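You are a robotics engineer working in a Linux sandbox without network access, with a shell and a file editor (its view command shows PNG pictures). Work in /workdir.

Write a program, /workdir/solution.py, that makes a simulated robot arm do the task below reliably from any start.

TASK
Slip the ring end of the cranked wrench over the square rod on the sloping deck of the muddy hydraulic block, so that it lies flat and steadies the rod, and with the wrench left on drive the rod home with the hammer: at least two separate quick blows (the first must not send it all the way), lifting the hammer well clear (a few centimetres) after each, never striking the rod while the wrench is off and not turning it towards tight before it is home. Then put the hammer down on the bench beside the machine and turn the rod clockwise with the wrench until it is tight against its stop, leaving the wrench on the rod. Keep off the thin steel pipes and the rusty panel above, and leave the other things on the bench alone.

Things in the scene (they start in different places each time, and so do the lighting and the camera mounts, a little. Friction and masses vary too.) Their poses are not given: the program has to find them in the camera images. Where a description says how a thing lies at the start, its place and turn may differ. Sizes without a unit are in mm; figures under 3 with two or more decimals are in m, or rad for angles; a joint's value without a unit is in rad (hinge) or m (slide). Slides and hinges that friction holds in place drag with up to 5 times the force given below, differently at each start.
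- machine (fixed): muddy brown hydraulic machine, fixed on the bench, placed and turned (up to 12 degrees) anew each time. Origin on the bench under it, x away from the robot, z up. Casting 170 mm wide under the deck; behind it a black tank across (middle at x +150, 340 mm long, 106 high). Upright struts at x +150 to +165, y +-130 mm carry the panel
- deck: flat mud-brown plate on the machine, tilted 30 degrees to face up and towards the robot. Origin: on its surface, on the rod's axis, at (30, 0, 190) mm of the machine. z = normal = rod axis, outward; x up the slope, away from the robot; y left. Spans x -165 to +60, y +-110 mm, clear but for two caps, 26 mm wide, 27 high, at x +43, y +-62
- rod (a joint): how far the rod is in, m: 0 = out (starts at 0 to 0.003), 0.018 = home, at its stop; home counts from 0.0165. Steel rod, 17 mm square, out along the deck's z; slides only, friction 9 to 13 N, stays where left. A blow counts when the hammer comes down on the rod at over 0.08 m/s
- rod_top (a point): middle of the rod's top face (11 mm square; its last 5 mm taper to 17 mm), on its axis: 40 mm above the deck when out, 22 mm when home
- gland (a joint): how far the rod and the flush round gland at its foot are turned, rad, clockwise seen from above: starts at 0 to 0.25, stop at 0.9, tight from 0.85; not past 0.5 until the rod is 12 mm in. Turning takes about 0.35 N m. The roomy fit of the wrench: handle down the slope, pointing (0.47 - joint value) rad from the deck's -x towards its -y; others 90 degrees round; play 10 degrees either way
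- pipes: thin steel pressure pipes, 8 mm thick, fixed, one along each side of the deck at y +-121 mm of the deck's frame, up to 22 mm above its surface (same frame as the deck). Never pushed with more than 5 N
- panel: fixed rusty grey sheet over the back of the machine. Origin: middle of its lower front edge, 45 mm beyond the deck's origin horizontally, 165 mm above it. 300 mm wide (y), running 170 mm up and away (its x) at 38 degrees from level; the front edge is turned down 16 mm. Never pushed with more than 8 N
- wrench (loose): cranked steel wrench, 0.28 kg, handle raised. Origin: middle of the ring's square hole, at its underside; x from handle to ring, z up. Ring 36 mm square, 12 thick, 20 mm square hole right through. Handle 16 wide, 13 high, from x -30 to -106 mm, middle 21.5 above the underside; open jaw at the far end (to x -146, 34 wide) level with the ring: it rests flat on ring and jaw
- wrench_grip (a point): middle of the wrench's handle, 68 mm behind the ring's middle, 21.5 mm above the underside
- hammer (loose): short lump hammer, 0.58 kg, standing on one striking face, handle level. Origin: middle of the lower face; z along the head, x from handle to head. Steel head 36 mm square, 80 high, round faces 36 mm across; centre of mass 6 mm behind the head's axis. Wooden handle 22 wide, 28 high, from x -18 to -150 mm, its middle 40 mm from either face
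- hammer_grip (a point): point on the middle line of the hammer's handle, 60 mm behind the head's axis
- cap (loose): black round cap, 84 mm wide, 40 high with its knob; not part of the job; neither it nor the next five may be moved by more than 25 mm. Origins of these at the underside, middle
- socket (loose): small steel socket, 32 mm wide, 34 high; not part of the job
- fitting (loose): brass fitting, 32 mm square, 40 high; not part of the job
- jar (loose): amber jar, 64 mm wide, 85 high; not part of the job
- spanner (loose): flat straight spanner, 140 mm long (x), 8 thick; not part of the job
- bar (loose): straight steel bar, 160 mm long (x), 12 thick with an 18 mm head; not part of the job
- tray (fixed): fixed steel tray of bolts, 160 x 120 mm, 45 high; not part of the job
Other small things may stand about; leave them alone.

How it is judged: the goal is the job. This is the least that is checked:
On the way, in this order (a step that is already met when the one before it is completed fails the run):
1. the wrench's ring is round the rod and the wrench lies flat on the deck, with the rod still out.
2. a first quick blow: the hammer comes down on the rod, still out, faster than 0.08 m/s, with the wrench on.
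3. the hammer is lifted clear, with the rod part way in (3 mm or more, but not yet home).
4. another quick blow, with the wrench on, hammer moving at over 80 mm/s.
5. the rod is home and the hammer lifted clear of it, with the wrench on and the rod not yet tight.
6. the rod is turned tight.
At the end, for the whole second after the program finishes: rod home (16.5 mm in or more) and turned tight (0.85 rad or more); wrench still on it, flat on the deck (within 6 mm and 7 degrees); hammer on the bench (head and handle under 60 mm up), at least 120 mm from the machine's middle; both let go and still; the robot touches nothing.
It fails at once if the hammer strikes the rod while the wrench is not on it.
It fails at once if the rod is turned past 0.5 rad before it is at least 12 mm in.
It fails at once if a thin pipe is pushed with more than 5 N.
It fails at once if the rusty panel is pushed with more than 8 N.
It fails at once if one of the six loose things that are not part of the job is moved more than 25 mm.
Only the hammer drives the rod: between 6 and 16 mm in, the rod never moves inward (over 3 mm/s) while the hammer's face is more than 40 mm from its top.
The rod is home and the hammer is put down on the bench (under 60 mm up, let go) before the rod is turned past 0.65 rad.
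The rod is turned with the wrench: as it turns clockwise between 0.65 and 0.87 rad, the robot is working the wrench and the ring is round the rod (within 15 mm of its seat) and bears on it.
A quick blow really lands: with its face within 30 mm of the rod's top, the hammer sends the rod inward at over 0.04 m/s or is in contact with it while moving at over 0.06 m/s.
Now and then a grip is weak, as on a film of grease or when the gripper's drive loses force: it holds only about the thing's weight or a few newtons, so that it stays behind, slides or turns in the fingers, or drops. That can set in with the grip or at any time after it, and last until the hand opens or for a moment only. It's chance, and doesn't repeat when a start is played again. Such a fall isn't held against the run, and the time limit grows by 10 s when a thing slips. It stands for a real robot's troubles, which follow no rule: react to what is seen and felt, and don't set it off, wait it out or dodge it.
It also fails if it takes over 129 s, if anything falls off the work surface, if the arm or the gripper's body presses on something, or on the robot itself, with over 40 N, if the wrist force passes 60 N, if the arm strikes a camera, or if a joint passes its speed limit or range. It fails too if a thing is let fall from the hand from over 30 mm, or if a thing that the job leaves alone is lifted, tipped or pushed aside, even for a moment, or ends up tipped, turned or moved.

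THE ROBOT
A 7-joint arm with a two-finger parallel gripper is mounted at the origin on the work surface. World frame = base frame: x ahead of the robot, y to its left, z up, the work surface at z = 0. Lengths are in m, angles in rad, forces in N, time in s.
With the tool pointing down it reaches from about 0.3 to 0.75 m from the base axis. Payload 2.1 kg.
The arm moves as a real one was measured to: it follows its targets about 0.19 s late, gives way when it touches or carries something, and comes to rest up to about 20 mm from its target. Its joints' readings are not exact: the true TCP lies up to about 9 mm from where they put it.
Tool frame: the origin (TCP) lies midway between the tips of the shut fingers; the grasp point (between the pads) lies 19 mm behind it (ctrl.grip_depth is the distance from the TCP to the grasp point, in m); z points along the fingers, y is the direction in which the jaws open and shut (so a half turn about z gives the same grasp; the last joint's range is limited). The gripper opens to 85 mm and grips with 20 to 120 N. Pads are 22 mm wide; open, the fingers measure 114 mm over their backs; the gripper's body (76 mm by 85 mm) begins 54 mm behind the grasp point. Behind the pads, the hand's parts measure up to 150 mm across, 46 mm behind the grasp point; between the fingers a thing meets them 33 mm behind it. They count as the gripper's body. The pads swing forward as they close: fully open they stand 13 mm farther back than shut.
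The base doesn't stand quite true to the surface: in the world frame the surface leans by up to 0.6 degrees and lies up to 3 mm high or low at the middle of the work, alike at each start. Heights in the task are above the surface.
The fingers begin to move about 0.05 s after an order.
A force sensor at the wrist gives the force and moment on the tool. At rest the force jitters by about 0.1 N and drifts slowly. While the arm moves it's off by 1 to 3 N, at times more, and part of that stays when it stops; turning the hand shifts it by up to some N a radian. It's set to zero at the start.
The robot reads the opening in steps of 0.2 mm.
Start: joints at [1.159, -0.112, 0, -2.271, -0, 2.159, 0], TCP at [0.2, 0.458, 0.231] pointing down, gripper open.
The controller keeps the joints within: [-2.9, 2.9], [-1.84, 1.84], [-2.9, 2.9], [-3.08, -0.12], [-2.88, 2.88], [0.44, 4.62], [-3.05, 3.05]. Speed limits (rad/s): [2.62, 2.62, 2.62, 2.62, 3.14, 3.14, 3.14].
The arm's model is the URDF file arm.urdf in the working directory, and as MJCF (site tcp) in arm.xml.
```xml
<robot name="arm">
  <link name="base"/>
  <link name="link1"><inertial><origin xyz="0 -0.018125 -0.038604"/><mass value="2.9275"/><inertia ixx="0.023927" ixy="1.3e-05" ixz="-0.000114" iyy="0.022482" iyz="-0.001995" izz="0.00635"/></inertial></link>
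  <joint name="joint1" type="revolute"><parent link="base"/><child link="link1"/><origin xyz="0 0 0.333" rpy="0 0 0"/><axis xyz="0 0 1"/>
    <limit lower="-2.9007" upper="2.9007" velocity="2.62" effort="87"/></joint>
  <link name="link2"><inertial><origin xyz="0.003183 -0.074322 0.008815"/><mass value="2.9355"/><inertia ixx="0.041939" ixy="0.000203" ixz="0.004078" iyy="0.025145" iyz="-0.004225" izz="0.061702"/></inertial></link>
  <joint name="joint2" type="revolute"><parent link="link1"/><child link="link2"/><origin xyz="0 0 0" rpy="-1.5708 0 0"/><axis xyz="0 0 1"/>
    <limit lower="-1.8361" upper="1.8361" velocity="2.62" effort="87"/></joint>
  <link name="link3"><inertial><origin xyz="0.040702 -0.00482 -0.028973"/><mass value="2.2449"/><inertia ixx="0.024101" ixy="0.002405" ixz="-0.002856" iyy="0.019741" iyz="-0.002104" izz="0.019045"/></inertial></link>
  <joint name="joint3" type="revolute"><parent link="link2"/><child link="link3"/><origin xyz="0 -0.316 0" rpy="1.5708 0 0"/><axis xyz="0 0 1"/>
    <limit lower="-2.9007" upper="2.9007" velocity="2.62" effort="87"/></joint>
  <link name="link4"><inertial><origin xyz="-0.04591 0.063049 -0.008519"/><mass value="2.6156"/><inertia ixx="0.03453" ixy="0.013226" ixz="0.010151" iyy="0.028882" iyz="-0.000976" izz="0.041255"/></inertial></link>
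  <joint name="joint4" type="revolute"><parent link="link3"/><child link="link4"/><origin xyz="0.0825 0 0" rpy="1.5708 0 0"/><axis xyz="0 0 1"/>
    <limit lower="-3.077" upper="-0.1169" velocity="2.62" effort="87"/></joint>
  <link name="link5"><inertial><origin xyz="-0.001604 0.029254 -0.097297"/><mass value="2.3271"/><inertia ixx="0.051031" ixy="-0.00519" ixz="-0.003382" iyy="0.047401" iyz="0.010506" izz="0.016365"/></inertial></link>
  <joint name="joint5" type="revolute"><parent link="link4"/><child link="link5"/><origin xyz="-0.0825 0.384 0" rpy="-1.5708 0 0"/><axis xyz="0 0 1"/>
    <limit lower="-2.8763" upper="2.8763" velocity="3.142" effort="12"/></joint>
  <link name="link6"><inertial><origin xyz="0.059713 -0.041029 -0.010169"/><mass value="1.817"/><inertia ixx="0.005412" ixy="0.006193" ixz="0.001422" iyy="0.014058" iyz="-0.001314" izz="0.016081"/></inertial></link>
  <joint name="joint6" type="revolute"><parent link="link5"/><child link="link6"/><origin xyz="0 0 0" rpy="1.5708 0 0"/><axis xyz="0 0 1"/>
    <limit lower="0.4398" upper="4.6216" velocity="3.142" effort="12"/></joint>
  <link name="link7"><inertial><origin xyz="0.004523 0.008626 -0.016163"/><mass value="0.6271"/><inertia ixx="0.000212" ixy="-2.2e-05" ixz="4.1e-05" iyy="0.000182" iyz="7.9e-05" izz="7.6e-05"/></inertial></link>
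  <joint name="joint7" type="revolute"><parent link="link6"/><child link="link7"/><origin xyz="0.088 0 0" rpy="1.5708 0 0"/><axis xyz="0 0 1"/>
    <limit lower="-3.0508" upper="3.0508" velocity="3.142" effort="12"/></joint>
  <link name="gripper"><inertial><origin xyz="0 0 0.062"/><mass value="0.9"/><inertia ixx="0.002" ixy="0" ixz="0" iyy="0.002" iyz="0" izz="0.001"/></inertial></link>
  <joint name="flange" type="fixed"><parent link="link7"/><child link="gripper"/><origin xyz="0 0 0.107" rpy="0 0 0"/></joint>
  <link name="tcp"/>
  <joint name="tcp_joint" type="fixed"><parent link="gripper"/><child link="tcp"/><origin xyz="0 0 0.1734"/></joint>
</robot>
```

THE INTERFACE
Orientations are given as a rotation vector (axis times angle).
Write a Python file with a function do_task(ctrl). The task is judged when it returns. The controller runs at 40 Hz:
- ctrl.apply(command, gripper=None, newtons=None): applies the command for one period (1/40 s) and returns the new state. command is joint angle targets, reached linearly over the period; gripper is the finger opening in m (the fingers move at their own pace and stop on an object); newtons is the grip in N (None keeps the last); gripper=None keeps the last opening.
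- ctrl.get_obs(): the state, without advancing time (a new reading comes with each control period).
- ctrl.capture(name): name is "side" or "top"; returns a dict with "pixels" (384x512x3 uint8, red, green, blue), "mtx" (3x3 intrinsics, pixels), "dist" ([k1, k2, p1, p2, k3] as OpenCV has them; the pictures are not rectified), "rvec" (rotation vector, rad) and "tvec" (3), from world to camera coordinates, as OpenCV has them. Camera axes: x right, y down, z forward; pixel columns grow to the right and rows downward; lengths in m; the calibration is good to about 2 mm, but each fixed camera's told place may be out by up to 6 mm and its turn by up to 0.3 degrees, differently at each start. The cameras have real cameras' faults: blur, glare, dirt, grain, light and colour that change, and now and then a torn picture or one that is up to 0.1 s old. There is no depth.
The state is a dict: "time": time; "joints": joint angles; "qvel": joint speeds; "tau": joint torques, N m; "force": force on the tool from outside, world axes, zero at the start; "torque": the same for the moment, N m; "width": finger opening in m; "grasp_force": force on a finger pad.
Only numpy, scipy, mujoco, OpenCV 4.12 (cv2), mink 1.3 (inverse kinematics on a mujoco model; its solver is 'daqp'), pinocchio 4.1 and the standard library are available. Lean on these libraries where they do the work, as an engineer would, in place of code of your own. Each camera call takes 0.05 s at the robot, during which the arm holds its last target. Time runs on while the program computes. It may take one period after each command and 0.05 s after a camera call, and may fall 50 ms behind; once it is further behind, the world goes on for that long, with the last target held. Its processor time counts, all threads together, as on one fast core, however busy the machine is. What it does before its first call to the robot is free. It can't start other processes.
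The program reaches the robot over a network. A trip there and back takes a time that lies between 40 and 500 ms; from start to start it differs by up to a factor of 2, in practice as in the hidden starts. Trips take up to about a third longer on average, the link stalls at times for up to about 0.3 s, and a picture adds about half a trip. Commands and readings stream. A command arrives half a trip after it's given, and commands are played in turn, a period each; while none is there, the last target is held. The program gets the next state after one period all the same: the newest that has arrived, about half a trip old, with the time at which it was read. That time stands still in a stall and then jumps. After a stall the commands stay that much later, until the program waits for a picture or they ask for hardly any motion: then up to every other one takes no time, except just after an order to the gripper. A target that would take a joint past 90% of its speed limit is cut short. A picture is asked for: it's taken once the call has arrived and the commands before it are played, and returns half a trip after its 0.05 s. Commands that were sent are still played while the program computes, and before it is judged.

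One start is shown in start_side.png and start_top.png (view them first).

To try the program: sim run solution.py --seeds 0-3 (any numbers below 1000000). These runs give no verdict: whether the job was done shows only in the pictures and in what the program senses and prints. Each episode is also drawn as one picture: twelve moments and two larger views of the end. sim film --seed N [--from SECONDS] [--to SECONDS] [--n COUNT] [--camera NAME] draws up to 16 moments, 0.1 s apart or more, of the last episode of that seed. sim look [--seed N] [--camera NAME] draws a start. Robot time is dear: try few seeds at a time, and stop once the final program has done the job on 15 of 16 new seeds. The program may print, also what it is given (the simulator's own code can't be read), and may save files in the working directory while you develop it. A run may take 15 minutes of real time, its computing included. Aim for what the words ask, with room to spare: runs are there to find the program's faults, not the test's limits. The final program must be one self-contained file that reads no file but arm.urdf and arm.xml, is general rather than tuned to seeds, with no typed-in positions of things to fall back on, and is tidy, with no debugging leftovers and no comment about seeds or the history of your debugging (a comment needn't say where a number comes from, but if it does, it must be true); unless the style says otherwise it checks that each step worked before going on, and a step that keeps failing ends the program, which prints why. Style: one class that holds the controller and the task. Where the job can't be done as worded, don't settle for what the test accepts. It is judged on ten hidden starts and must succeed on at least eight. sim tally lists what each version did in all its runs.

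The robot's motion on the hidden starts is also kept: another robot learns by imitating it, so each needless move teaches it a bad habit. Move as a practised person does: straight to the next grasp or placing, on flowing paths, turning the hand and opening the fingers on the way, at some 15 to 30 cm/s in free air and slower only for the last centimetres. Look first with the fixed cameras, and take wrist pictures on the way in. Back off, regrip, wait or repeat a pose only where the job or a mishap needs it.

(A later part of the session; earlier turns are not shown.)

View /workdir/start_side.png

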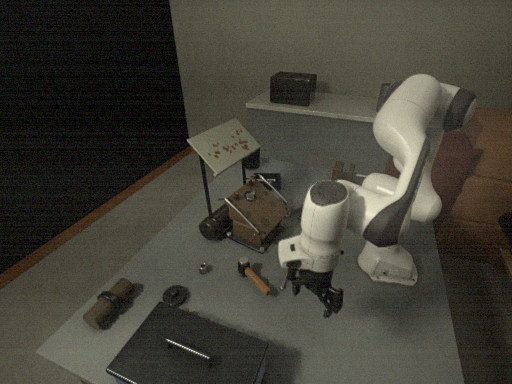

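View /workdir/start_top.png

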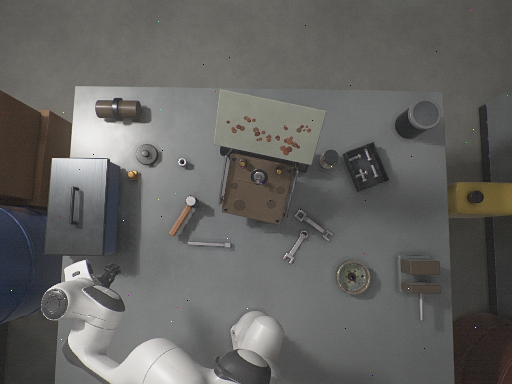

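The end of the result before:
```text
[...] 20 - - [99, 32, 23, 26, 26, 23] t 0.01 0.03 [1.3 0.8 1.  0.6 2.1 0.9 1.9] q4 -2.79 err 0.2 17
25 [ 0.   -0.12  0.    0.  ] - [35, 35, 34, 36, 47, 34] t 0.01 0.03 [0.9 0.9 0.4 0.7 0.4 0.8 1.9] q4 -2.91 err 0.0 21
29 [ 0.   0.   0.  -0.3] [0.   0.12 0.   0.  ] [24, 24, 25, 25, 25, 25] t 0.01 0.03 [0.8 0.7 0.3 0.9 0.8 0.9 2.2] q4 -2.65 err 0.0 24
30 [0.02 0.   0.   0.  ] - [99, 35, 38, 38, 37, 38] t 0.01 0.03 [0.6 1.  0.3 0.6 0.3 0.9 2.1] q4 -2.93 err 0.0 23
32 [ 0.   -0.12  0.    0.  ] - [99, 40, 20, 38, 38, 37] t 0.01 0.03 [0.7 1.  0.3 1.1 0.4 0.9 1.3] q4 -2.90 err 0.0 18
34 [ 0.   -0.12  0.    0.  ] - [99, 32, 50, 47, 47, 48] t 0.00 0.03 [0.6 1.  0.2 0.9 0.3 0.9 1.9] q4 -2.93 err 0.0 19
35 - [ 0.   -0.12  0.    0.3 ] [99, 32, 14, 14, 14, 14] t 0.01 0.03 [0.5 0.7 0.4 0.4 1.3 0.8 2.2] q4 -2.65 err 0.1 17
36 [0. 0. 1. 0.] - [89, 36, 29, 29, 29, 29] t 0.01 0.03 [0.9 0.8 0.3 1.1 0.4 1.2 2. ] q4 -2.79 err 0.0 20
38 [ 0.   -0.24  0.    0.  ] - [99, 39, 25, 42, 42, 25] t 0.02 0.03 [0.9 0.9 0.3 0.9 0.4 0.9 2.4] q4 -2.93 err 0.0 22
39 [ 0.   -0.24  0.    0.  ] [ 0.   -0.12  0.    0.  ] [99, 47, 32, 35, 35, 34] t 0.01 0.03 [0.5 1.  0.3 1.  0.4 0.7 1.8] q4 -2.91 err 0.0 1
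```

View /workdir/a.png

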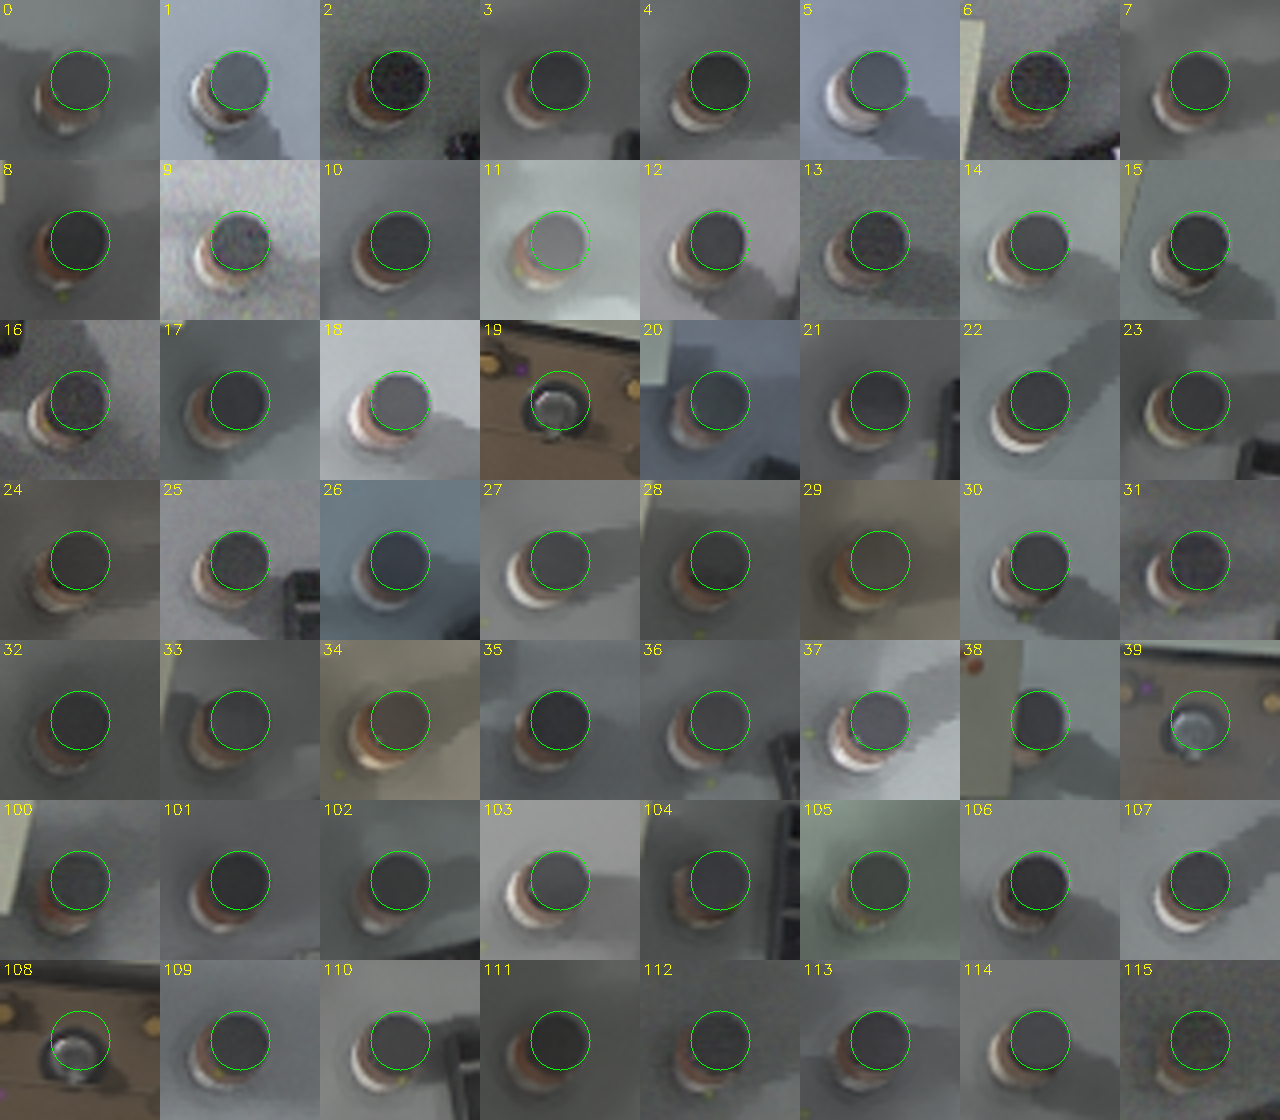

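```bash
cd /workdir; cat part2.py | sed -n '1,60p;118,420p'
```

```bash
cd /workdir; cat part2.py | sed -n '421,720p'; cat part1.py part2.py | grep -v '#DBG' | awk 'length>120{print NR": "$0}'
```

```text


# ------------------------------------------------------- grasps and paths

DOWN = frame(x=np.pi)
UP = np.array([0, 0, 1.0])
TWIST_LIMIT = 2.93    # rad of the last joint that paths may use
JOINT_SPEEDS = np.array([1.7, 1.7, 1.7, 1.7, 2.2, 2.2, 2.3])
DODGE = 0.055         # m of sideways shift per rad of roll in a dodging grasp
SPEED = 0.22          # m/s in free air
# Ways round the machine, plainest first: (added length, extra height, arch, side step, its swerve).
DETOURS = sorted((extra + arch + aside + 0.02 * abs(swerve), extra, arch, aside, swerve)
                 for extra, arch in ((0, 0.01), (0, 0.05), (0.06, 0.01), (0.06, 0.05), (0.12, 0.02))
                 for aside, swerve in ((0, 0), (0.05, 0), (0.1, 0), (0.1, 0.8), (0.1, -0.8), (0.15, 0)))
# Balls (x, y, z, radius) in the tool frame that cover the fingers, the hand and the wrist.
HAND = np.array([(0, side * y, z, r) for side in (1, -1) for y, z, r in ((33, -14, 12), (42, -38, 16), (55, -68, 20))]
                + [(0, 0, -100, 43), (0, 0, -125, 41), (0, 0, -150, 41), (0, 0, -180, 45),
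                   (0, 0, -215, 48), (45, 45, -200, 32), (0, 0, -280, 62), (0, 0, -330, 55)]) * MM

# How each tool is handled.  grip: the tool frame in the thing's frame; pivot: the
# middle of the pads' contact in the tool frame; slides: how far the grip may move
# along the handle; bulk: points on the thing that must clear the machine.
WRENCH_TOOL = SimpleNamespace(
    name="wrench", model=WRENCH, width=0.016, mass=0.28, centre=np.array([-0.062, 0, 0.013]),
    grip=frame((-0.068, 0, 0.007)) @ DOWN, pivot=np.array([0, 0, -0.0145]), slides=(-0.022, -0.011, 0, 0.011, 0.022),
    hover=np.array([-0.028, 0.025, 0.062]), turns=(0.345, 0.345),
    bulk=lattice((-146, 18), (-18, 18), (0, 0), 25))
HAMMER_TOOL = SimpleNamespace(
    name="hammer", model=HAMMER, width=0.022, mass=0.58, centre=np.array([-0.006, 0, 0.04]),
    grip=frame((-0.054, 0, 0.022)) @ DOWN, pivot=np.array([0, 0, -0.018]), slides=(-0.054, -0.036, -0.018, 0),
    hover=np.array([0.003, 0, 0.085]), turns=(0.15, 0.65),
    bulk=np.vstack([lattice((-18, 18), (-18, 18), (0, 80), 40), lattice((-150, -30), (-11, 11), (26, 54), 30)]))


def grasp(thing, slide=0.0, lean=0.0, flip=0, dodge=0.0):
    """The tool in the thing's frame.

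    It may slide and lean back along the handle, be half turned, or dodge to one side by
    rolling and shifting; the closing fingers then draw the thing into line.
    """
    rise = frame((0, 0, 0.008 * abs(lean) + 0.025 * abs(dodge)))
    turned = frame(thing.pivot + (slide, DODGE * dodge, 0), x=dodge, y=lean, z=np.pi * flip)
    return rise @ thing.grip @ turned @ frame(-thing.pivot)


def gaps(machine, poses, balls=HAND):
    """For each tool pose, the least distance from the balls to the machine's boxes."""
    poses = np.reshape(poses, (-1, 4, 4))
    centres = poses[:, None, :3, 3] + balls[:, :3] @ poses[:, :3, :3].transpose(0, 2, 1)
    distances = []
    for pose, extents in machine:
        local = (centres - pose[:3, 3]) @ pose[:3, :3]
        distances.append(np.linalg.norm(local - np.clip(local, *np.transpose(extents) * MM), axis=2))
    return (np.min(distances, axis=0) - balls[:, 3]).min(1)


def with_load(thing, held):
    """The hand's balls and those of the thing in it."""
    return np.vstack([HAND, np.pad(carry(held, thing.bulk), ((0, 0), (0, 1)), constant_values=0.004)])



def stroke(length, speed, start, stop):
    """Shares of a length, one per period, run at an even speed reached in start s and lost in stop s."""
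    span = length / speed + (start + stop) / 2
    times = np.arange(DT / 2, span, DT)
    travel = np.cumsum(np.minimum(1, np.minimum(times / start, (span - times) / stop)))
    return travel / travel[-1]


# ----------------------------------------------------------------- the job

# The arm's springs and dampers (in joint space and at the flange) and its joints'
# steady drag and dry friction in N m, identified from motions in free air.
JOINT_SPRINGS = np.diag([40, 30, 50, 25, 35, 25, 10.0])
JOINT_DAMPERS = np.diag([4, 6, 5, 5, 3, 2, 1.0])
FLANGE_SPRINGS = np.diag([400, 400, 400, 15, 15, 15.0])
FLANGE_DAMPERS = np.diag([37, 37, 37, 2, 2, 2.0])
DRAG = np.array([-0.27, -1.15, 0.63, 1.25, -0.14, 0.04, -0.01])
FRICTION = np.array([0.92, 0.92, 0.70, 0.88, 0.80, 0.66, 0.52])
# True joint angles less their readings, fitted to pictures of the hand at work.
JOINT_BIAS = np.array([1.3, 3.8, 5.1, 0.9, 16.3, -3.5, -16.9]) * 1e-3

GRIP = 120                          # N
FIRM = 55                           # N on a pad: any less is a weak grip
SPARE = 0.032                       # the fingers open this much wider than a handle
ROD_OUT, ROD_HOME = 0.040, 0.022    # the rod's top above the deck
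STOP_TURN = -0.67                   # the wrench's turn on the deck as the rod meets its stop, under no torque
RING_GIVE, ARM_GIVE = 0.16, 0.045   # rad per N m that the ring yields on the rod, and the arm behind its aim
JAW_DIP = 0.02                      # tilt per rad of turn that keeps the wrench's jaw down, under the pipe
TRIES = 5


class RodJob:
    """The controller and the task.  A step that goes wrong raises RuntimeError."""

    def __init__(self, ctrl):
        self.ctrl = ctrl
        self.model = mujoco.MjModel.from_xml_path("arm.xml")
        self.range = self.model.jnt_range.T + [[0.05], [-0.05]]
        self.model.jnt_range = self.range.T
        self.model.jnt_limited[6] = False   # the last joint is clipped after solving, lest the arm swing to help it
        self.data = mujoco.MjData(self.model)
        self.arm = mink.Configuration(self.model)
        self.tool_task = mink.FrameTask("tcp", "site", 1.0, 0.3, lm_damping=1.0)
        self.elbow_task = mink.PostureTask(self.model, [0, 0, 0.02, 0, 0.02, 0, 0])
        self.elbow_task.set_target(np.zeros(7))
        self.limits = [mink.ConfigurationLimit(self.model)]
        self.obs = ctrl.get_obs()
        self.arm.update(self.obs["joints"] + JOINT_BIAS)
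        self.start = self.aim = self.tool()
        self.command, self.springs = self.obs["joints"], JOINT_SPRINGS
        self.speed, self.sliding = np.zeros(7), np.zeros(7)
        self.opening = self.obs["width"]
        self.load = self.felt_load = 0.0    # kg to hold up: wanted, and as faded in so far
        self.thing = None                   # what the fingers are shut on
        self.held = np.eye(4)               # its pose in the tool frame
        self.taken_at = None                # the tool's pose when it was picked up
        self.pitch = 0.0                    # how far it has turned in the fingers since
        self.weak = 0                       # periods of weak grip since it was last seen
        self.places = {}                    # where the tools lie, while that is known
        self.turn = 0.0                     # the turn on the deck at which the held thing is used
        self.first_places = {}              # where they lay at the start
        self.vacated = {}                   # where each tool was last picked up
        self.tight = False
        self.drag = 0.0
        self.stiffness = 0.7
        self.wrench_turn = None             # the wrench's turn once it is on the rod
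        self.rod_top, self.blows, self.home = ROD_OUT, 0, False
        self.deck = self.normal = self.machine = None
        self.deck_error = np.zeros(3)       # the hand as seen at the deck, less as the joints put it
        self.shifts, self.empty = {}, {}

    # ---- control

    def tool(self):
        """The tool's pose according to the joints."""
        self.data.qpos[:] = self.obs["joints"] + JOINT_BIAS
        mujoco.mj_forward(self.model, self.data)
        pose = frame(self.data.site("tcp").xpos)
        pose[:3, :3] = self.data.site("tcp").xmat.reshape(3, 3)
        return pose

    def step(self, pose):
        """One period towards the pose, the target led by just the spring stretch that the motion takes."""
        self.aim = pose
        before = self.arm.q
        self.tool_task.set_target(mink.SE3.from_matrix(pose))
        self.elbow_task.gain = min(0.02, 0.04 * np.linalg.norm(self.speed[[1, 3, 5]]))
        for _ in range(2):
            change = mink.solve_ik(self.arm, [self.tool_task, self.elbow_task], 1, "daqp", 2e-4, limits=self.limits)
            self.arm.integrate_inplace(change, 1)
        self.arm.update(np.clip(self.arm.q, *self.range))
        speed = (self.arm.q - before) / DT
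        gain, self.speed = (speed - self.speed) / DT, speed
        self.sliding = np.clip(self.sliding + np.clip(speed * DT / 3e-4, -0.4, 0.4), -1, 1)
        self.felt_load += np.clip(self.load - self.felt_load, -0.06, 0.06)

        data, hand = self.arm.data, self.model.body("gripper").id
        flange, weight, torque = np.zeros((6, 7)), np.zeros((3, 7)), np.zeros(7)
        mujoco.mj_forward(self.model, data)
        mujoco.mj_jacBody(self.model, data, flange[:3], flange[3:], hand)
        centre = carry(pose @ self.held, self.thing.centre) if self.thing else pose[:3, 3].copy()
        mujoco.mj_jac(self.model, data, weight, None, centre, hand)
        mujoco.mj_mulM(self.model, data, torque, gain)
        torque += self.felt_load * weight.T @ (9.81 * UP + weight @ gain)
        torque += (JOINT_DAMPERS + flange.T @ FLANGE_DAMPERS @ flange) @ speed + DRAG + FRICTION * self.sliding
        self.springs = JOINT_SPRINGS + flange.T @ FLANGE_SPRINGS @ flange
        target = self.arm.q - JOINT_BIAS + np.linalg.solve(self.springs, torque)
        self.command = np.clip(target, *(self.range + [[-0.025], [0.025]]))
        self.obs = self.ctrl.apply(self.command, self.opening, GRIP)
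        self.weak += bool(self.thing) and self.obs["grasp_force"] < FIRM

    def wait(self, done, seconds=1.5):
        """Hold still until done() or the time is up; returns which."""
        for _ in range(round(seconds / DT)):
            self.step(self.aim)
            if done():
                return True
        return False

    def settled(self):
        """Whether the readings show the arm at rest under the latest command."""
        self.tool()
        pull = self.springs @ (self.command - self.obs["joints"]) + self.data.qfrc_bias
        return np.abs(self.obs["qvel"]).max() < 0.015 and np.abs(pull - self.obs["tau"]).max() < 0.45

    def follow(self, path, watch=True):
        """Run along a path, easing off where a joint would go too fast.

        If the grip on a carried thing weakens, brake and return False.
        """
        numbers = np.array([to_numbers(pose) for pose in (self.aim, *path)])
        numbers[:, 5] = np.unwrap(numbers[:, 5])
        curve = CubicSpline(np.arange(len(numbers)), numbers)
        calm, along, pace = self.weak, 0.0, 1.0
        while along < len(path):
            if watch and self.weak > calm + 1:
                pace -= 0.08 if along > 20 else 0.4
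                if pace <= 0:
                    return False
            else:
                pace = min(1, pace * np.clip(np.max(np.abs(self.speed) / JOINT_SPEEDS + 1e-6) ** -0.5, 0.8, 1.04))
            along += pace
            self.step(to_poses(curve([min(along, len(path))]))[0])
        return True

    def pause(self, seconds):
        self.wait(lambda: False, seconds)

    def way_out(self, pose, extra, aside, swerve):
        """Poses that lead from this one, off the deck or the bench, into free air."""
        x, y, z = between(self.deck, pose)[:3, 3]
        if -0.17 < x < 0.08 and abs(y) < 0.12 and z > -0.02:
            return [frame((0.075 - z) * self.normal) @ pose] if z < 0.05 else []
        cruise = 0.16 if self.thing else 0.13   # passes over everything that stands on the bench
        if pose[2, 3] > cruise - 0.01:
            return []
        away = carry(frame(z=swerve), away_from(self.deck, pose))
        # Open fingers have to leave a handle straight; a carried thing may edge away at once.
        low = frame(0.03 * UP + 0.15 * aside * away if self.thing else -0.045 * pose[:3, 2]) @ pose
        high = frame((cruise + extra - low[2, 3]) * UP + aside * away) @ low
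        return [low, high] if aside and pose[2, 3] < 0.06 else [high]

    def route(self, goal, last_speed):
        """The plainest of some flowing paths that keeps hand and load well clear of the machine."""
        if np.linalg.norm((goal - self.aim)[:3, 3]) < 0.06:
            return flow([self.aim, goal], last_speed)
        balls = with_load(self.thing, self.held) if self.thing else HAND
        ends = np.array([self.aim, goal])
        end_gaps = gaps(self.machine, ends, balls)
        best = (np.inf, None)
        for detour, extra, arch, aside, swerve in DETOURS:
            if detour >= best[0]:
                break
            way_in = self.way_out(goal, extra, aside, swerve)[::-1]
            knots = [self.aim, *self.way_out(self.aim, extra, aside, swerve), *way_in, goal]
            path = flow(knots, [SPEED] * (len(knots) - 2) + [last_speed if way_in else SPEED])
            run = np.r_[0, np.cumsum(np.linalg.norm(np.diff(path[:, :2, 3], axis=0), axis=1))]
            path[:, 2, 3] += min(arch, run[-1] / 3) * np.sin(np.pi * run / (run[-1] + 1e-9))
            some = path[::3]
            from_ends = np.linalg.norm(some[:, None, :3, 3] - ends[:, :3, 3], axis=2)
            wanted = np.minimum(0.032, (end_gaps + 0.1 * from_ends).min(1))
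            cost = detour + 25 * max(0, (wanted - gaps(self.machine, some, balls)).max()) + 10 * strain(some).max()
            best = min(best, (cost, path), key=lambda option: option[0])
        g=gaps(self.machine,best[1],balls);NOTE("route",dict(n=len(g),gap=g,strain=strain(best[1]).max()))#DBG
        return best[1]

    def travel(self, goal, last_speed=0.15):
        """Go to the goal; a grip that weakens on the way is checked before going on."""
        for _ in range(TRIES):
            if self.follow(self.route(goal, last_speed)):
                return
            self.wait(self.settled, 0.8)
            self.check_grip()
        raise RuntimeError("the grip keeps weakening")

    def check_grip(self):
        if self.obs["width"] < self.thing.width - 0.008:
            raise RuntimeError(f"the {self.thing.name} slipped out of the hand")
        if self.obs["grasp_force"] < FIRM:
            raise RuntimeError(f"the grip on the {self.thing.name} is weak")

    def shut(self, thing):
        """Close on the thing's handle; a grip that is weak from the outset is taken afresh."""
        for _ in range(TRIES):
            self.opening, widths = 0.0, deque(maxlen=4)

            def closed():
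                widths.append((self.obs["width"], self.obs["time"]))
                spread, elapsed = np.ptp(widths, axis=0)
                return widths[0][0] < thing.width + 0.014 and spread < 0.0005 and elapsed > 0.04

            self.wait(closed)
            if abs(self.obs["width"] + 0.001 - thing.width) > 0.0035:
                raise RuntimeError(f"the fingers missed the {thing.name}'s handle")
            if self.obs["grasp_force"] >= FIRM:
                self.thing, self.weak, self.pitch = thing, 0, 0.0
                return
            print(f"weak grip on the {thing.name}: gripping again")
            self.let_go(thing)
            self.wait(lambda: self.obs["width"] > thing.width + 0.02)
        raise RuntimeError(f"no firm grip on the {thing.name}")

    def let_go(self, thing):
        self.thing, self.taken_at, self.load, self.opening = None, None, 0.0, thing.width + SPARE
        self.pause(0.25)

    # ---- looking

    def look(self, *names):
        views = [make_view([self.ctrl.capture(name)], self.shifts[name], self.empty[name]) for name in names]
        self.obs = self.ctrl.get_obs()
        return views

    def survey(self):
        """Find the machine and both tools, and bring the cameras into line with the arm."""
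        shots = {"top": [self.ctrl.capture("top"), self.ctrl.capture("top")], "side": [self.ctrl.capture("side")]}
        deck, shifts = find_deck(make_view(shots["top"]), make_view(shots["side"]))
        if deck is None:
            raise RuntimeError("the machine is not to be seen")
        offset = find_arm_offset(make_view(shots["top"], shifts["top"]), self.tool())
        self.deck, self.normal = frame(-offset) @ deck, deck[:3, 2]
        self.machine = machine_boxes(self.deck)
        self.shifts = {name: shift - offset for name, shift in shifts.items()}
        self.empty = {name: make_view(shots[name], self.shifts[name]) for name in shots}
        hammer = find_hammer(self.empty["top"], self.deck)
        wrench = None if hammer is None else find_wrench(self.empty["top"], self.deck, hammer)
        if wrench is None:
            raise RuntimeError("the hammer or the wrench is not to be seen")
        self.first_places = {"hammer": hammer, "wrench": wrench}
        self.places = dict(self.first_places)
        jar = find_jar(self.empty["top"], self.deck, hammer)
        if jar is not None:
            self.machine += [(jar @ frame(z=turn * np.pi / 3), ((-30, 30), (-15, 15), (0, 85))) for turn in range(3)]
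        print("deck", self.deck[:2, 3].round(2), "offset", (offset * 1e3).round(1))#DBG

    def look_again(self, thing):
        """After a mishap: swing the arm out of the top camera's way and find the thing."""
        bearing = np.copysign(1.25, self.aim[1, 3])
        self.travel(frame(z=bearing) @ frame((0.45, 0, 0.28), z=-twist(self.aim)[0]) @ DOWN)
        top, = self.look("top")
        NOTE("again", dict(name=thing.name, tool=self.tool()))#DBG
        if thing is HAMMER_TOOL:
            pose = find_hammer(top, self.deck, self.first_places["hammer"])
        else:
            self.wrench_turn = find_wrench_on_rod(top, self.deck, [])
            if self.wrench_turn is not None:
                return
            hammer = self.places.get("hammer", self.first_places["hammer"])
            pose = find_wrench(top, self.deck, hammer, self.first_places["wrench"])
        if pose is None:
            raise RuntimeError(f"the {thing.name} is not to be seen on the bench")
        self.places[thing.name] = pose

    def measure_held(self):
        """See where the carried thing is, in the same pictures' terms as the rod; returns the side view."""
        self.pause(0.1)
        for spread in (1.2 if self.weak > 1 else 0.15 * bool(self.blows), 0.6):
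            views = self.look("top", "side")
            self.check_grip()
            tool = self.tool()
            NOTE("hover", dict(name=self.thing.name, tool=tool, held=self.held, weak=self.weak))#DBG
            seen = find_held(views, tool, self.held, self.thing, np.arange(-spread, spread + 0.01, 0.15))
            print(self.thing.name, "t%.1f" % self.obs["time"], (seen.shift @ tool[:3, :3] * 1e3).round(1), "p %.2f q %.2f s %.0f" % (seen.pitch, seen.quality, seen.score), ((tool - self.aim)[:3, 3] * 1e3).round(1), self.weak)#DBG
            if seen.quality > 0.4 and seen.score > 140:
                self.held = between(self.aim, seen.pose)
                self.pitch, self.weak = self.pitch + seen.pitch, 0
                return seen, views[1]
        raise RuntimeError(f"the {self.thing.name} is not to be seen in the hand")

    # ---- handling

    def over_deck(self, position, swing=0.0):
        """The tool pose that puts the held thing here in the deck's frame."""
        return self.deck @ frame(position, z=self.turn + swing) @ np.linalg.inv(self.held)

    def on_deck(self):
        """The held thing's pose in the deck's frame."""
        return between(self.deck, self.tool() @ self.held)

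    def choose_grasp(self, thing, pose):
        """The plainest grasp that clears the machine and leaves the arm free to use the thing on the deck.
```

```text

        Returns the tool's pose, the thing's pose in the tool, and the turn at which to use it.
        """
        options = np.array([(slide, lean, flip, roll) for slide in thing.slides for lean in np.arange(-3, 3) * 0.12
                            for flip in (0, 1) for roll in np.arange(-3, 4) * 0.1
                            if thing is WRENCH_TOOL or lean > 12 * slide - 0.13])   # keeps off the hammer's head
        takes = np.array([pose @ grasp(thing, *option) for option in options])
        holds = np.array([grasp(thing, *option[:3]) for option in options])     # closing takes the roll out
        turns = np.take(thing.turns, options[:, 2].astype(int))
        uses = np.array([self.deck @ frame(thing.hover, z=turn) for turn in turns]) @ holds
        room = np.inf
        for back, up, aside in ((0, 0, 0), (25, 0, 0), (45, 10, 8), (45, 40, 30), (45, 80, 55)):
            passing = takes.copy()
            passing[:, :3, 3] += MM * (up * UP + aside * away_from(self.deck, pose @ thing.grip) - back * takes[:, :3, 2])
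            room = np.minimum(room, gaps(self.machine, passing))
        wound = np.abs(twist(takes)) + np.hypot(options[:, 1], options[:, 3]) / 2 - TWIST_LIMIT
        cost = (np.abs(options) @ (0.12, 0.01, 0.004, 0.02) + np.maximum(0.024 - room, 0)
                + 2 * np.maximum(0.012 - room, 0) + strain(takes) + 0.5 * strain(uses)
                + 0.04 * np.maximum(wound, 0) + (np.abs(twist(uses)) > TWIST_LIMIT - 0.05))
        best = np.argmin(cost)
        print("grasp", options[best], room[best].round(3), strain(uses)[best].round(3), wound[best].round(2))#DBG
        self.opt = options[best]#DBG
        if room[best] < -0.002:
            raise RuntimeError(f"the {thing.name} lies too near the machine to be gripped")
        return takes[best], thing.width + SPARE + 1.4 * DODGE * abs(options[best, 3]), np.linalg.inv(holds[best]), turns[best]

    def fetch(self, thing):
        """Pick the thing up and bring it over the deck."""
        pose = self.places[thing.name]
        if pose[2, 2] < 0.9:
            raise RuntimeError(f"the {thing.name} has fallen on its side")
        goal, self.opening, self.held, self.turn = self.choose_grasp(thing, pose)
        self.vacated[thing.name] = self.places.pop(thing.name)
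        self.travel(goal)
        self.shut(thing)
        NOTE("grasp", dict(name=thing.name, pose=pose, opt=self.opt))#DBG
        self.taken_at, self.grip, self.load = self.aim, np.linalg.inv(self.held), thing.mass
        self.travel(self.over_deck(thing.hover))

    def resting_place(self):
        """The tool pose that lays the carried thing where a tool lay before, for those places are free."""
        thing = self.thing
        options = [(self.taken_at, self.vacated[thing.name])]
        if thing is HAMMER_TOOL:
            spots = [self.vacated["wrench"] @ end for end in (frame((0.002, 0, 0)), frame((-0.13, 0, 0), z=np.pi))]
            options += [(spot @ self.grip, spot) for spot in spots]

        def cost(option):
            tool, spot = option
            room = gaps(self.machine, [frame(z * UP) @ tool for z in np.arange(0, 0.2, 0.03)], with_load(thing, self.held))
            return (20 * max(0.035 - room.min(), 0) + 0.15 * abs(twist(tool)[0]) + 20 * strain(tool)[0]
                    + 0.1 * abs(twist(tool) - twist(self.aim))[0] + np.linalg.norm((spot - self.aim)[:2, 3])
                    + 2 * abs(tool[2, 1]) + (abs(twist(tool)[0]) > TWIST_LIMIT + 0.01))

        tool, spot = min(options, key=cost) if self.weak < 2 else options[0]
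        return tool @ frame(thing.pivot, y=-np.clip(self.pitch, -0.7, 0.7)) @ frame(-thing.pivot), spot

    def put_down(self):
        """Set the carried thing on the bench, and let go once the bench bears it."""
        thing = self.thing
        goal, spot = self.resting_place()
        barely_lifted = np.linalg.norm((self.aim - self.taken_at)[:3, 3]) < 0.025
        self.follow(self.route(goal, 0.14), watch=False)
        self.load = 0.0
        for depth in (0.002, 0.01, 0.02):
            self.follow(flow([self.aim, frame(-depth * UP) @ goal], 0.1), watch=False)
            self.wait(self.settled)
            print("down", self.obs["force"].round(1), ((self.tool() - goal)[:3, 3] * 1e3).round(1))#DBG
            if self.obs["force"][2] > -4 * thing.mass:
                break
        else:
            raise RuntimeError(f"the {thing.name} does not meet the bench")
        if barely_lifted or (self.weak < 2 and abs(self.pitch) < 0.5):
            self.places[thing.name] = spot
        self.let_go(thing)

    def recover(self):
        """After a setback: get the hand empty and open without dropping anything."""
        if self.taken_at is not None and self.obs["width"] > self.thing.width - 0.008:
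            self.put_down()
        elif self.opening == 0:
            self.let_go(self.thing or HAMMER_TOOL)

    def relax(self):
        """Stop pressing, so that the hand stays put when it opens."""
        self.load = 0.0
        self.follow(flow([self.aim, self.tool()], 0.1), watch=False)

    # ---- the steps

    def thread_ring(self):
        """Sight the ring beside the rod and bring it over the rod's tip; False if it has to be sighted again."""
        seen, _ = self.measure_held()
        along = seen.pose[:3, 0]
        self.deck_error = np.clip(seen.shift - along * (along @ seen.shift), -0.005, 0.005)
        INJECT(self, "ring")#DBG
        above, engaged, seated = (self.over_deck((0, 0, z)) for z in (0.052, 0.029, 0))
        if gaps(self.machine, seated, HAND[6:])[0] < 0.015 or strain([above, seated]).max() > 0.03:
            raise RuntimeError("the wrench has turned too far in the fingers")
        hanging = self.obs["force"] @ self.normal

        def threaded():
            free = self.obs["force"] @ self.normal < hanging + 4
            return self.weak > 1 or (free and self.on_deck()[2, 3] < 0.0325)

        return (self.follow(flow([self.aim, above, engaged], (0.08, 0.04), 0.35))
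                and (self.wait(threaded, 1.0) or self.feel_for_rod(threaded)) and self.weak <= 1)

    def fit_wrench(self):
        """Put the ring over the rod and lower the wrench onto the deck."""
        self.fetch(WRENCH_TOOL)
        for _ in range(3):
            if self.thread_ring():
                break
            lifted = frame(max(0.056 - between(self.deck, self.aim @ self.held)[2, 3], 0) * self.normal) @ self.aim
            self.follow(flow([self.aim, lifted, self.over_deck(WRENCH_TOOL.hover)], 0.1, 0.2), watch=False)
        else:
            raise RuntimeError("the ring does not go over the rod")
        self.follow(flow([self.aim, frame(-0.032 * self.normal) @ self.aim], 0.04), watch=False)
        self.wait(self.settled)
        print("seat", (self.on_deck()[:3, 3] * 1e3).round(1), (self.obs["force"] @ self.deck[:3, :3]).round(1))#DBG
        if self.on_deck()[2, 3] > 0.012:
            raise RuntimeError("the ring sticks on the rod")
        self.relax()
        if self.obs["width"] > WRENCH_TOOL.width - 0.008:
            self.wrench_turn = self.turn
        self.let_go(WRENCH_TOOL)

    def feel_for_rod(self, threaded):
        """Slide the ring over the rod's tip in a widening spiral, rocking it a little, until it drops."""
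        for share in np.linspace(0, 1, 280):
            radius, angle = 0.012 * np.sqrt(share), 8 * np.pi * np.sqrt(share)
            self.step(self.over_deck((radius * np.cos(angle), radius * np.sin(angle), 0.03), 0.08 * np.sin(40 * share)))
            if threaded():
                print("felt at", share, (self.on_deck()[:3, 3] * 1e3).round(1))#DBG
                self.follow(flow([self.aim, self.over_deck((*self.on_deck()[:2, 3], 0.029))], 0.05), watch=False)
                return True
        return False

    def strike(self, depth, speed):
        """One blow that would end depth below the rod's top, and the lift after it.

        Returns the face's lowest height and the peak force near it, or None if the readings missed that moment.
        """
        start = to_numbers(self.aim)
        travel = to_numbers(self.over_deck((*HAMMER_TOOL.hover[:2], self.rod_top - depth))) - start
        down = to_poses(start + np.outer(stroke(np.linalg.norm(travel[:3]), speed, 0.2, 0.1), travel))
        lifted = self.over_deck((*HAMMER_TOOL.hover[:2], self.rod_top + 0.042))
        felt = []

        def rebounded():
            felt.append((self.obs["time"], self.on_deck()[2, 3], self.obs["force"] @ self.normal))
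            lowest = min(height for _, height, _ in felt)
            return lowest < self.rod_top + 0.015 and felt[-1][1] > lowest + 0.008

        for pose in [*down, *[down[-1]] * 2, *flow([down[-1], lifted], 0.15)]:
            self.step(pose)
            rebounded()
        self.wait(rebounded, 1.0)
        times, heights, forces = np.transpose(felt)
        NOTE("blow", dict(felt=np.array(felt), depth=depth))#DBG
        bottom = heights < heights.min() + 0.0035
        peak = forces[bottom].max() - np.median(forces)
        gap = np.diff(times)[bottom[1:] | bottom[:-1]].max()
        print("blow t%.1f to %.1f: %.1f %.0f N gap %.2f" % (self.obs["time"], (self.rod_top - depth) * 1e3, heights.min() * 1e3, peak, gap))#DBG
        return heights.min(), peak, gap < 0.08

    def aim_hammer(self):
        """Sight the hammer over the rod, and make sure that the wrench is on."""
        seen, side = self.measure_held()
        self.wrench_turn = find_wrench_on_rod(side, self.deck, hand_parts(self.aim) + [carry(seen.pose, HAMMER.points)])
        if self.wrench_turn is None:
            raise RuntimeError("the wrench is not on the rod")
        above, lowest = self.over_deck(HAMMER_TOOL.hover), self.over_deck((0, 0, ROD_HOME))
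        if abs(self.pitch) > 0.4 or gaps(self.machine, [above, lowest]).min() < 0.015 or strain(lowest)[0] > 0.035:
            raise RuntimeError("the hammer has turned too far in the fingers")
        if np.linalg.norm((above - self.aim)[:3]) > 0.008:
            self.follow(flow([self.aim, above], 0.1), watch=False)

    def drive_rod(self):
        """Two measured blows, then longer ones until the rod is felt to meet its stop."""
        self.fetch(HAMMER_TOOL)
        for count in range(10):
            if count in (0, 5) or self.weak > 1:
                self.aim_hammer()
            self.check_grip()
            depth, speed = ((0.009, 0.15), (0.011, 0.14), (0.013, 0.125))[min(self.blows, 2)]
            lowest, peak, complete = self.strike(depth, speed)
            self.blows += 1
            if self.weak > 1:
                continue
            if self.blows == 1:
                self.drag = peak
            jarred = peak > max(1.7 * self.drag, 18)
            stayed = complete and self.blows > 3 and peak > 12 and lowest > self.rod_top - 0.0007
            self.rod_top = max(min(lowest, self.rod_top - (0 if complete else 0.4 * depth)), ROD_HOME - 0.006)
            if self.blows > 2 and lowest < ROD_HOME + 0.009 and (jarred or stayed):
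                self.home = True
                self.put_down()
                return
        raise RuntimeError("the rod does not go home")

    def turn_to_stop(self, rod):
        """Swing the held wrench clockwise until the torque rises, or the grip weakens.

        The ring gives a little on the rod, so the stop comes later the stiffer the rod is to turn.
        """
        turn, rate = heading(between(rod, self.aim @ self.held)), 0.0
        unloaded = self.obs["torque"] @ self.aim[:3, 2]
        felt = []

        def torque(first, last):
            return np.median([value for angle, value in felt if first > angle > last] or [self.stiffness])

        while self.obs["grasp_force"] >= FIRM:
            tool = self.tool()
            reached = heading(between(rod, tool @ self.held))
            felt.append((reached, unloaded - self.obs["torque"] @ tool[:3, 2]))
            self.stiffness = torque(min(-0.2, felt[0][0] - 0.25), -0.7)
            stop = STOP_TURN - RING_GIVE * self.stiffness
            if reached < stop + 0.01 and min(value for _, value in felt[-2:]) > self.stiffness + 0.08:
                self.tight = True
                print("turn t%.1f %.3f aim %.3f run %.2f stop %.3f" % (self.obs["time"], reached, turn, self.stiffness, stop))#DBG
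                return
            left = turn - stop + ARM_GIVE * self.stiffness
            if left < -0.14:
                return
            rate = min(rate + 2.4 * DT, 0.7, np.sqrt(1.6 * max(left, 0) + 0.055 ** 2))
            turn -= rate * DT
            self.step(rod @ frame(z=turn, y=JAW_DIP * min(turn, 0)) @ np.linalg.inv(self.held))

    def tighten(self):
        """Take the wrench by its handle again, turn the rod to its stop, and leave the wrench on it."""
        rod = frame(-self.deck_error) @ self.deck
        ends = np.array([rod @ frame(z=turn) for turn in (self.wrench_turn, -0.3, -0.8)])
        grip = min((grasp(WRENCH_TOOL, -0.008, lean) for lean in (0, -0.12, -0.24, -0.36)),
                   key=lambda option: strain(ends @ option).max())
        self.opening = WRENCH_TOOL.width + SPARE + 0.006
        self.travel(ends[0] @ grip, 0.12)
        self.held = np.linalg.inv(grip)
        for _ in range(TRIES):
            self.shut(WRENCH_TOOL)
            NOTE("turn", 0)#DBG
            self.turn_to_stop(rod)
            self.wait(self.settled)
            self.relax()
            self.let_go(WRENCH_TOOL)
            if self.tight or not self.weak:
                break
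            print("the grip on the wrench weakened: gripping again")
            self.wait(lambda: self.obs["width"] > WRENCH_TOOL.width + 0.02)
        self.follow(flow([self.aim, frame(0.08 * self.normal) @ self.aim], 0.15))
        self.wrench_turn = find_wrench_on_rod(*self.look("side"), self.deck, hand_parts(self.aim))
        if self.wrench_turn is None:
            raise RuntimeError("the wrench is not to be seen on the rod")
        if not self.tight:
            raise RuntimeError("the rod's stop was not felt")

    def next_step(self):
        """What is to be done next: its name and its function, or None when the job is done."""
        if not self.first_places:
            return "surveying the bench", self.survey
        if self.wrench_turn is None:
            if "wrench" not in self.places:
                return "finding the wrench", lambda: self.look_again(WRENCH_TOOL)
            return "fitting the wrench", self.fit_wrench
        if "hammer" not in self.places:
            return "finding the hammer", lambda: self.look_again(HAMMER_TOOL)
        if not self.home:
            return "driving the rod", self.drive_rod
        return None if self.tight else ("tightening the rod", self.tighten)

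    def run(self):
        setbacks = Counter()
        while step := self.next_step():
            name, action = step
            try:
                if self.opening == 0:
                    self.recover()
                    continue
                action()
                print(f"{self.obs['time']:5.1f} s  {name}: done")
            except RuntimeError as trouble:
                print(f"{self.obs['time']:5.1f} s  {name}: {trouble}")
                setbacks[name] += 1
                if setbacks[name] == TRIES:
                    print(f"giving up: {name} keeps failing")
                    return
        print("the rod is home and tight")


def do_task(ctrl):
    RodJob(ctrl).run()
925:             passing[:, :3, 3] += MM * (up * UP + aside * away_from(self.deck, pose @ thing.grip) - back * takes[:, :3, 2])
934:         return takes[best], thing.width + SPARE + 1.4 * DODGE * abs(options[best, 3]), np.linalg.inv(holds[best]), turns[best]
958:             room = gaps(self.machine, [frame(z * UP) @ tool for z in np.arange(0, 0.2, 0.03)], with_load(thing, self.held))
```

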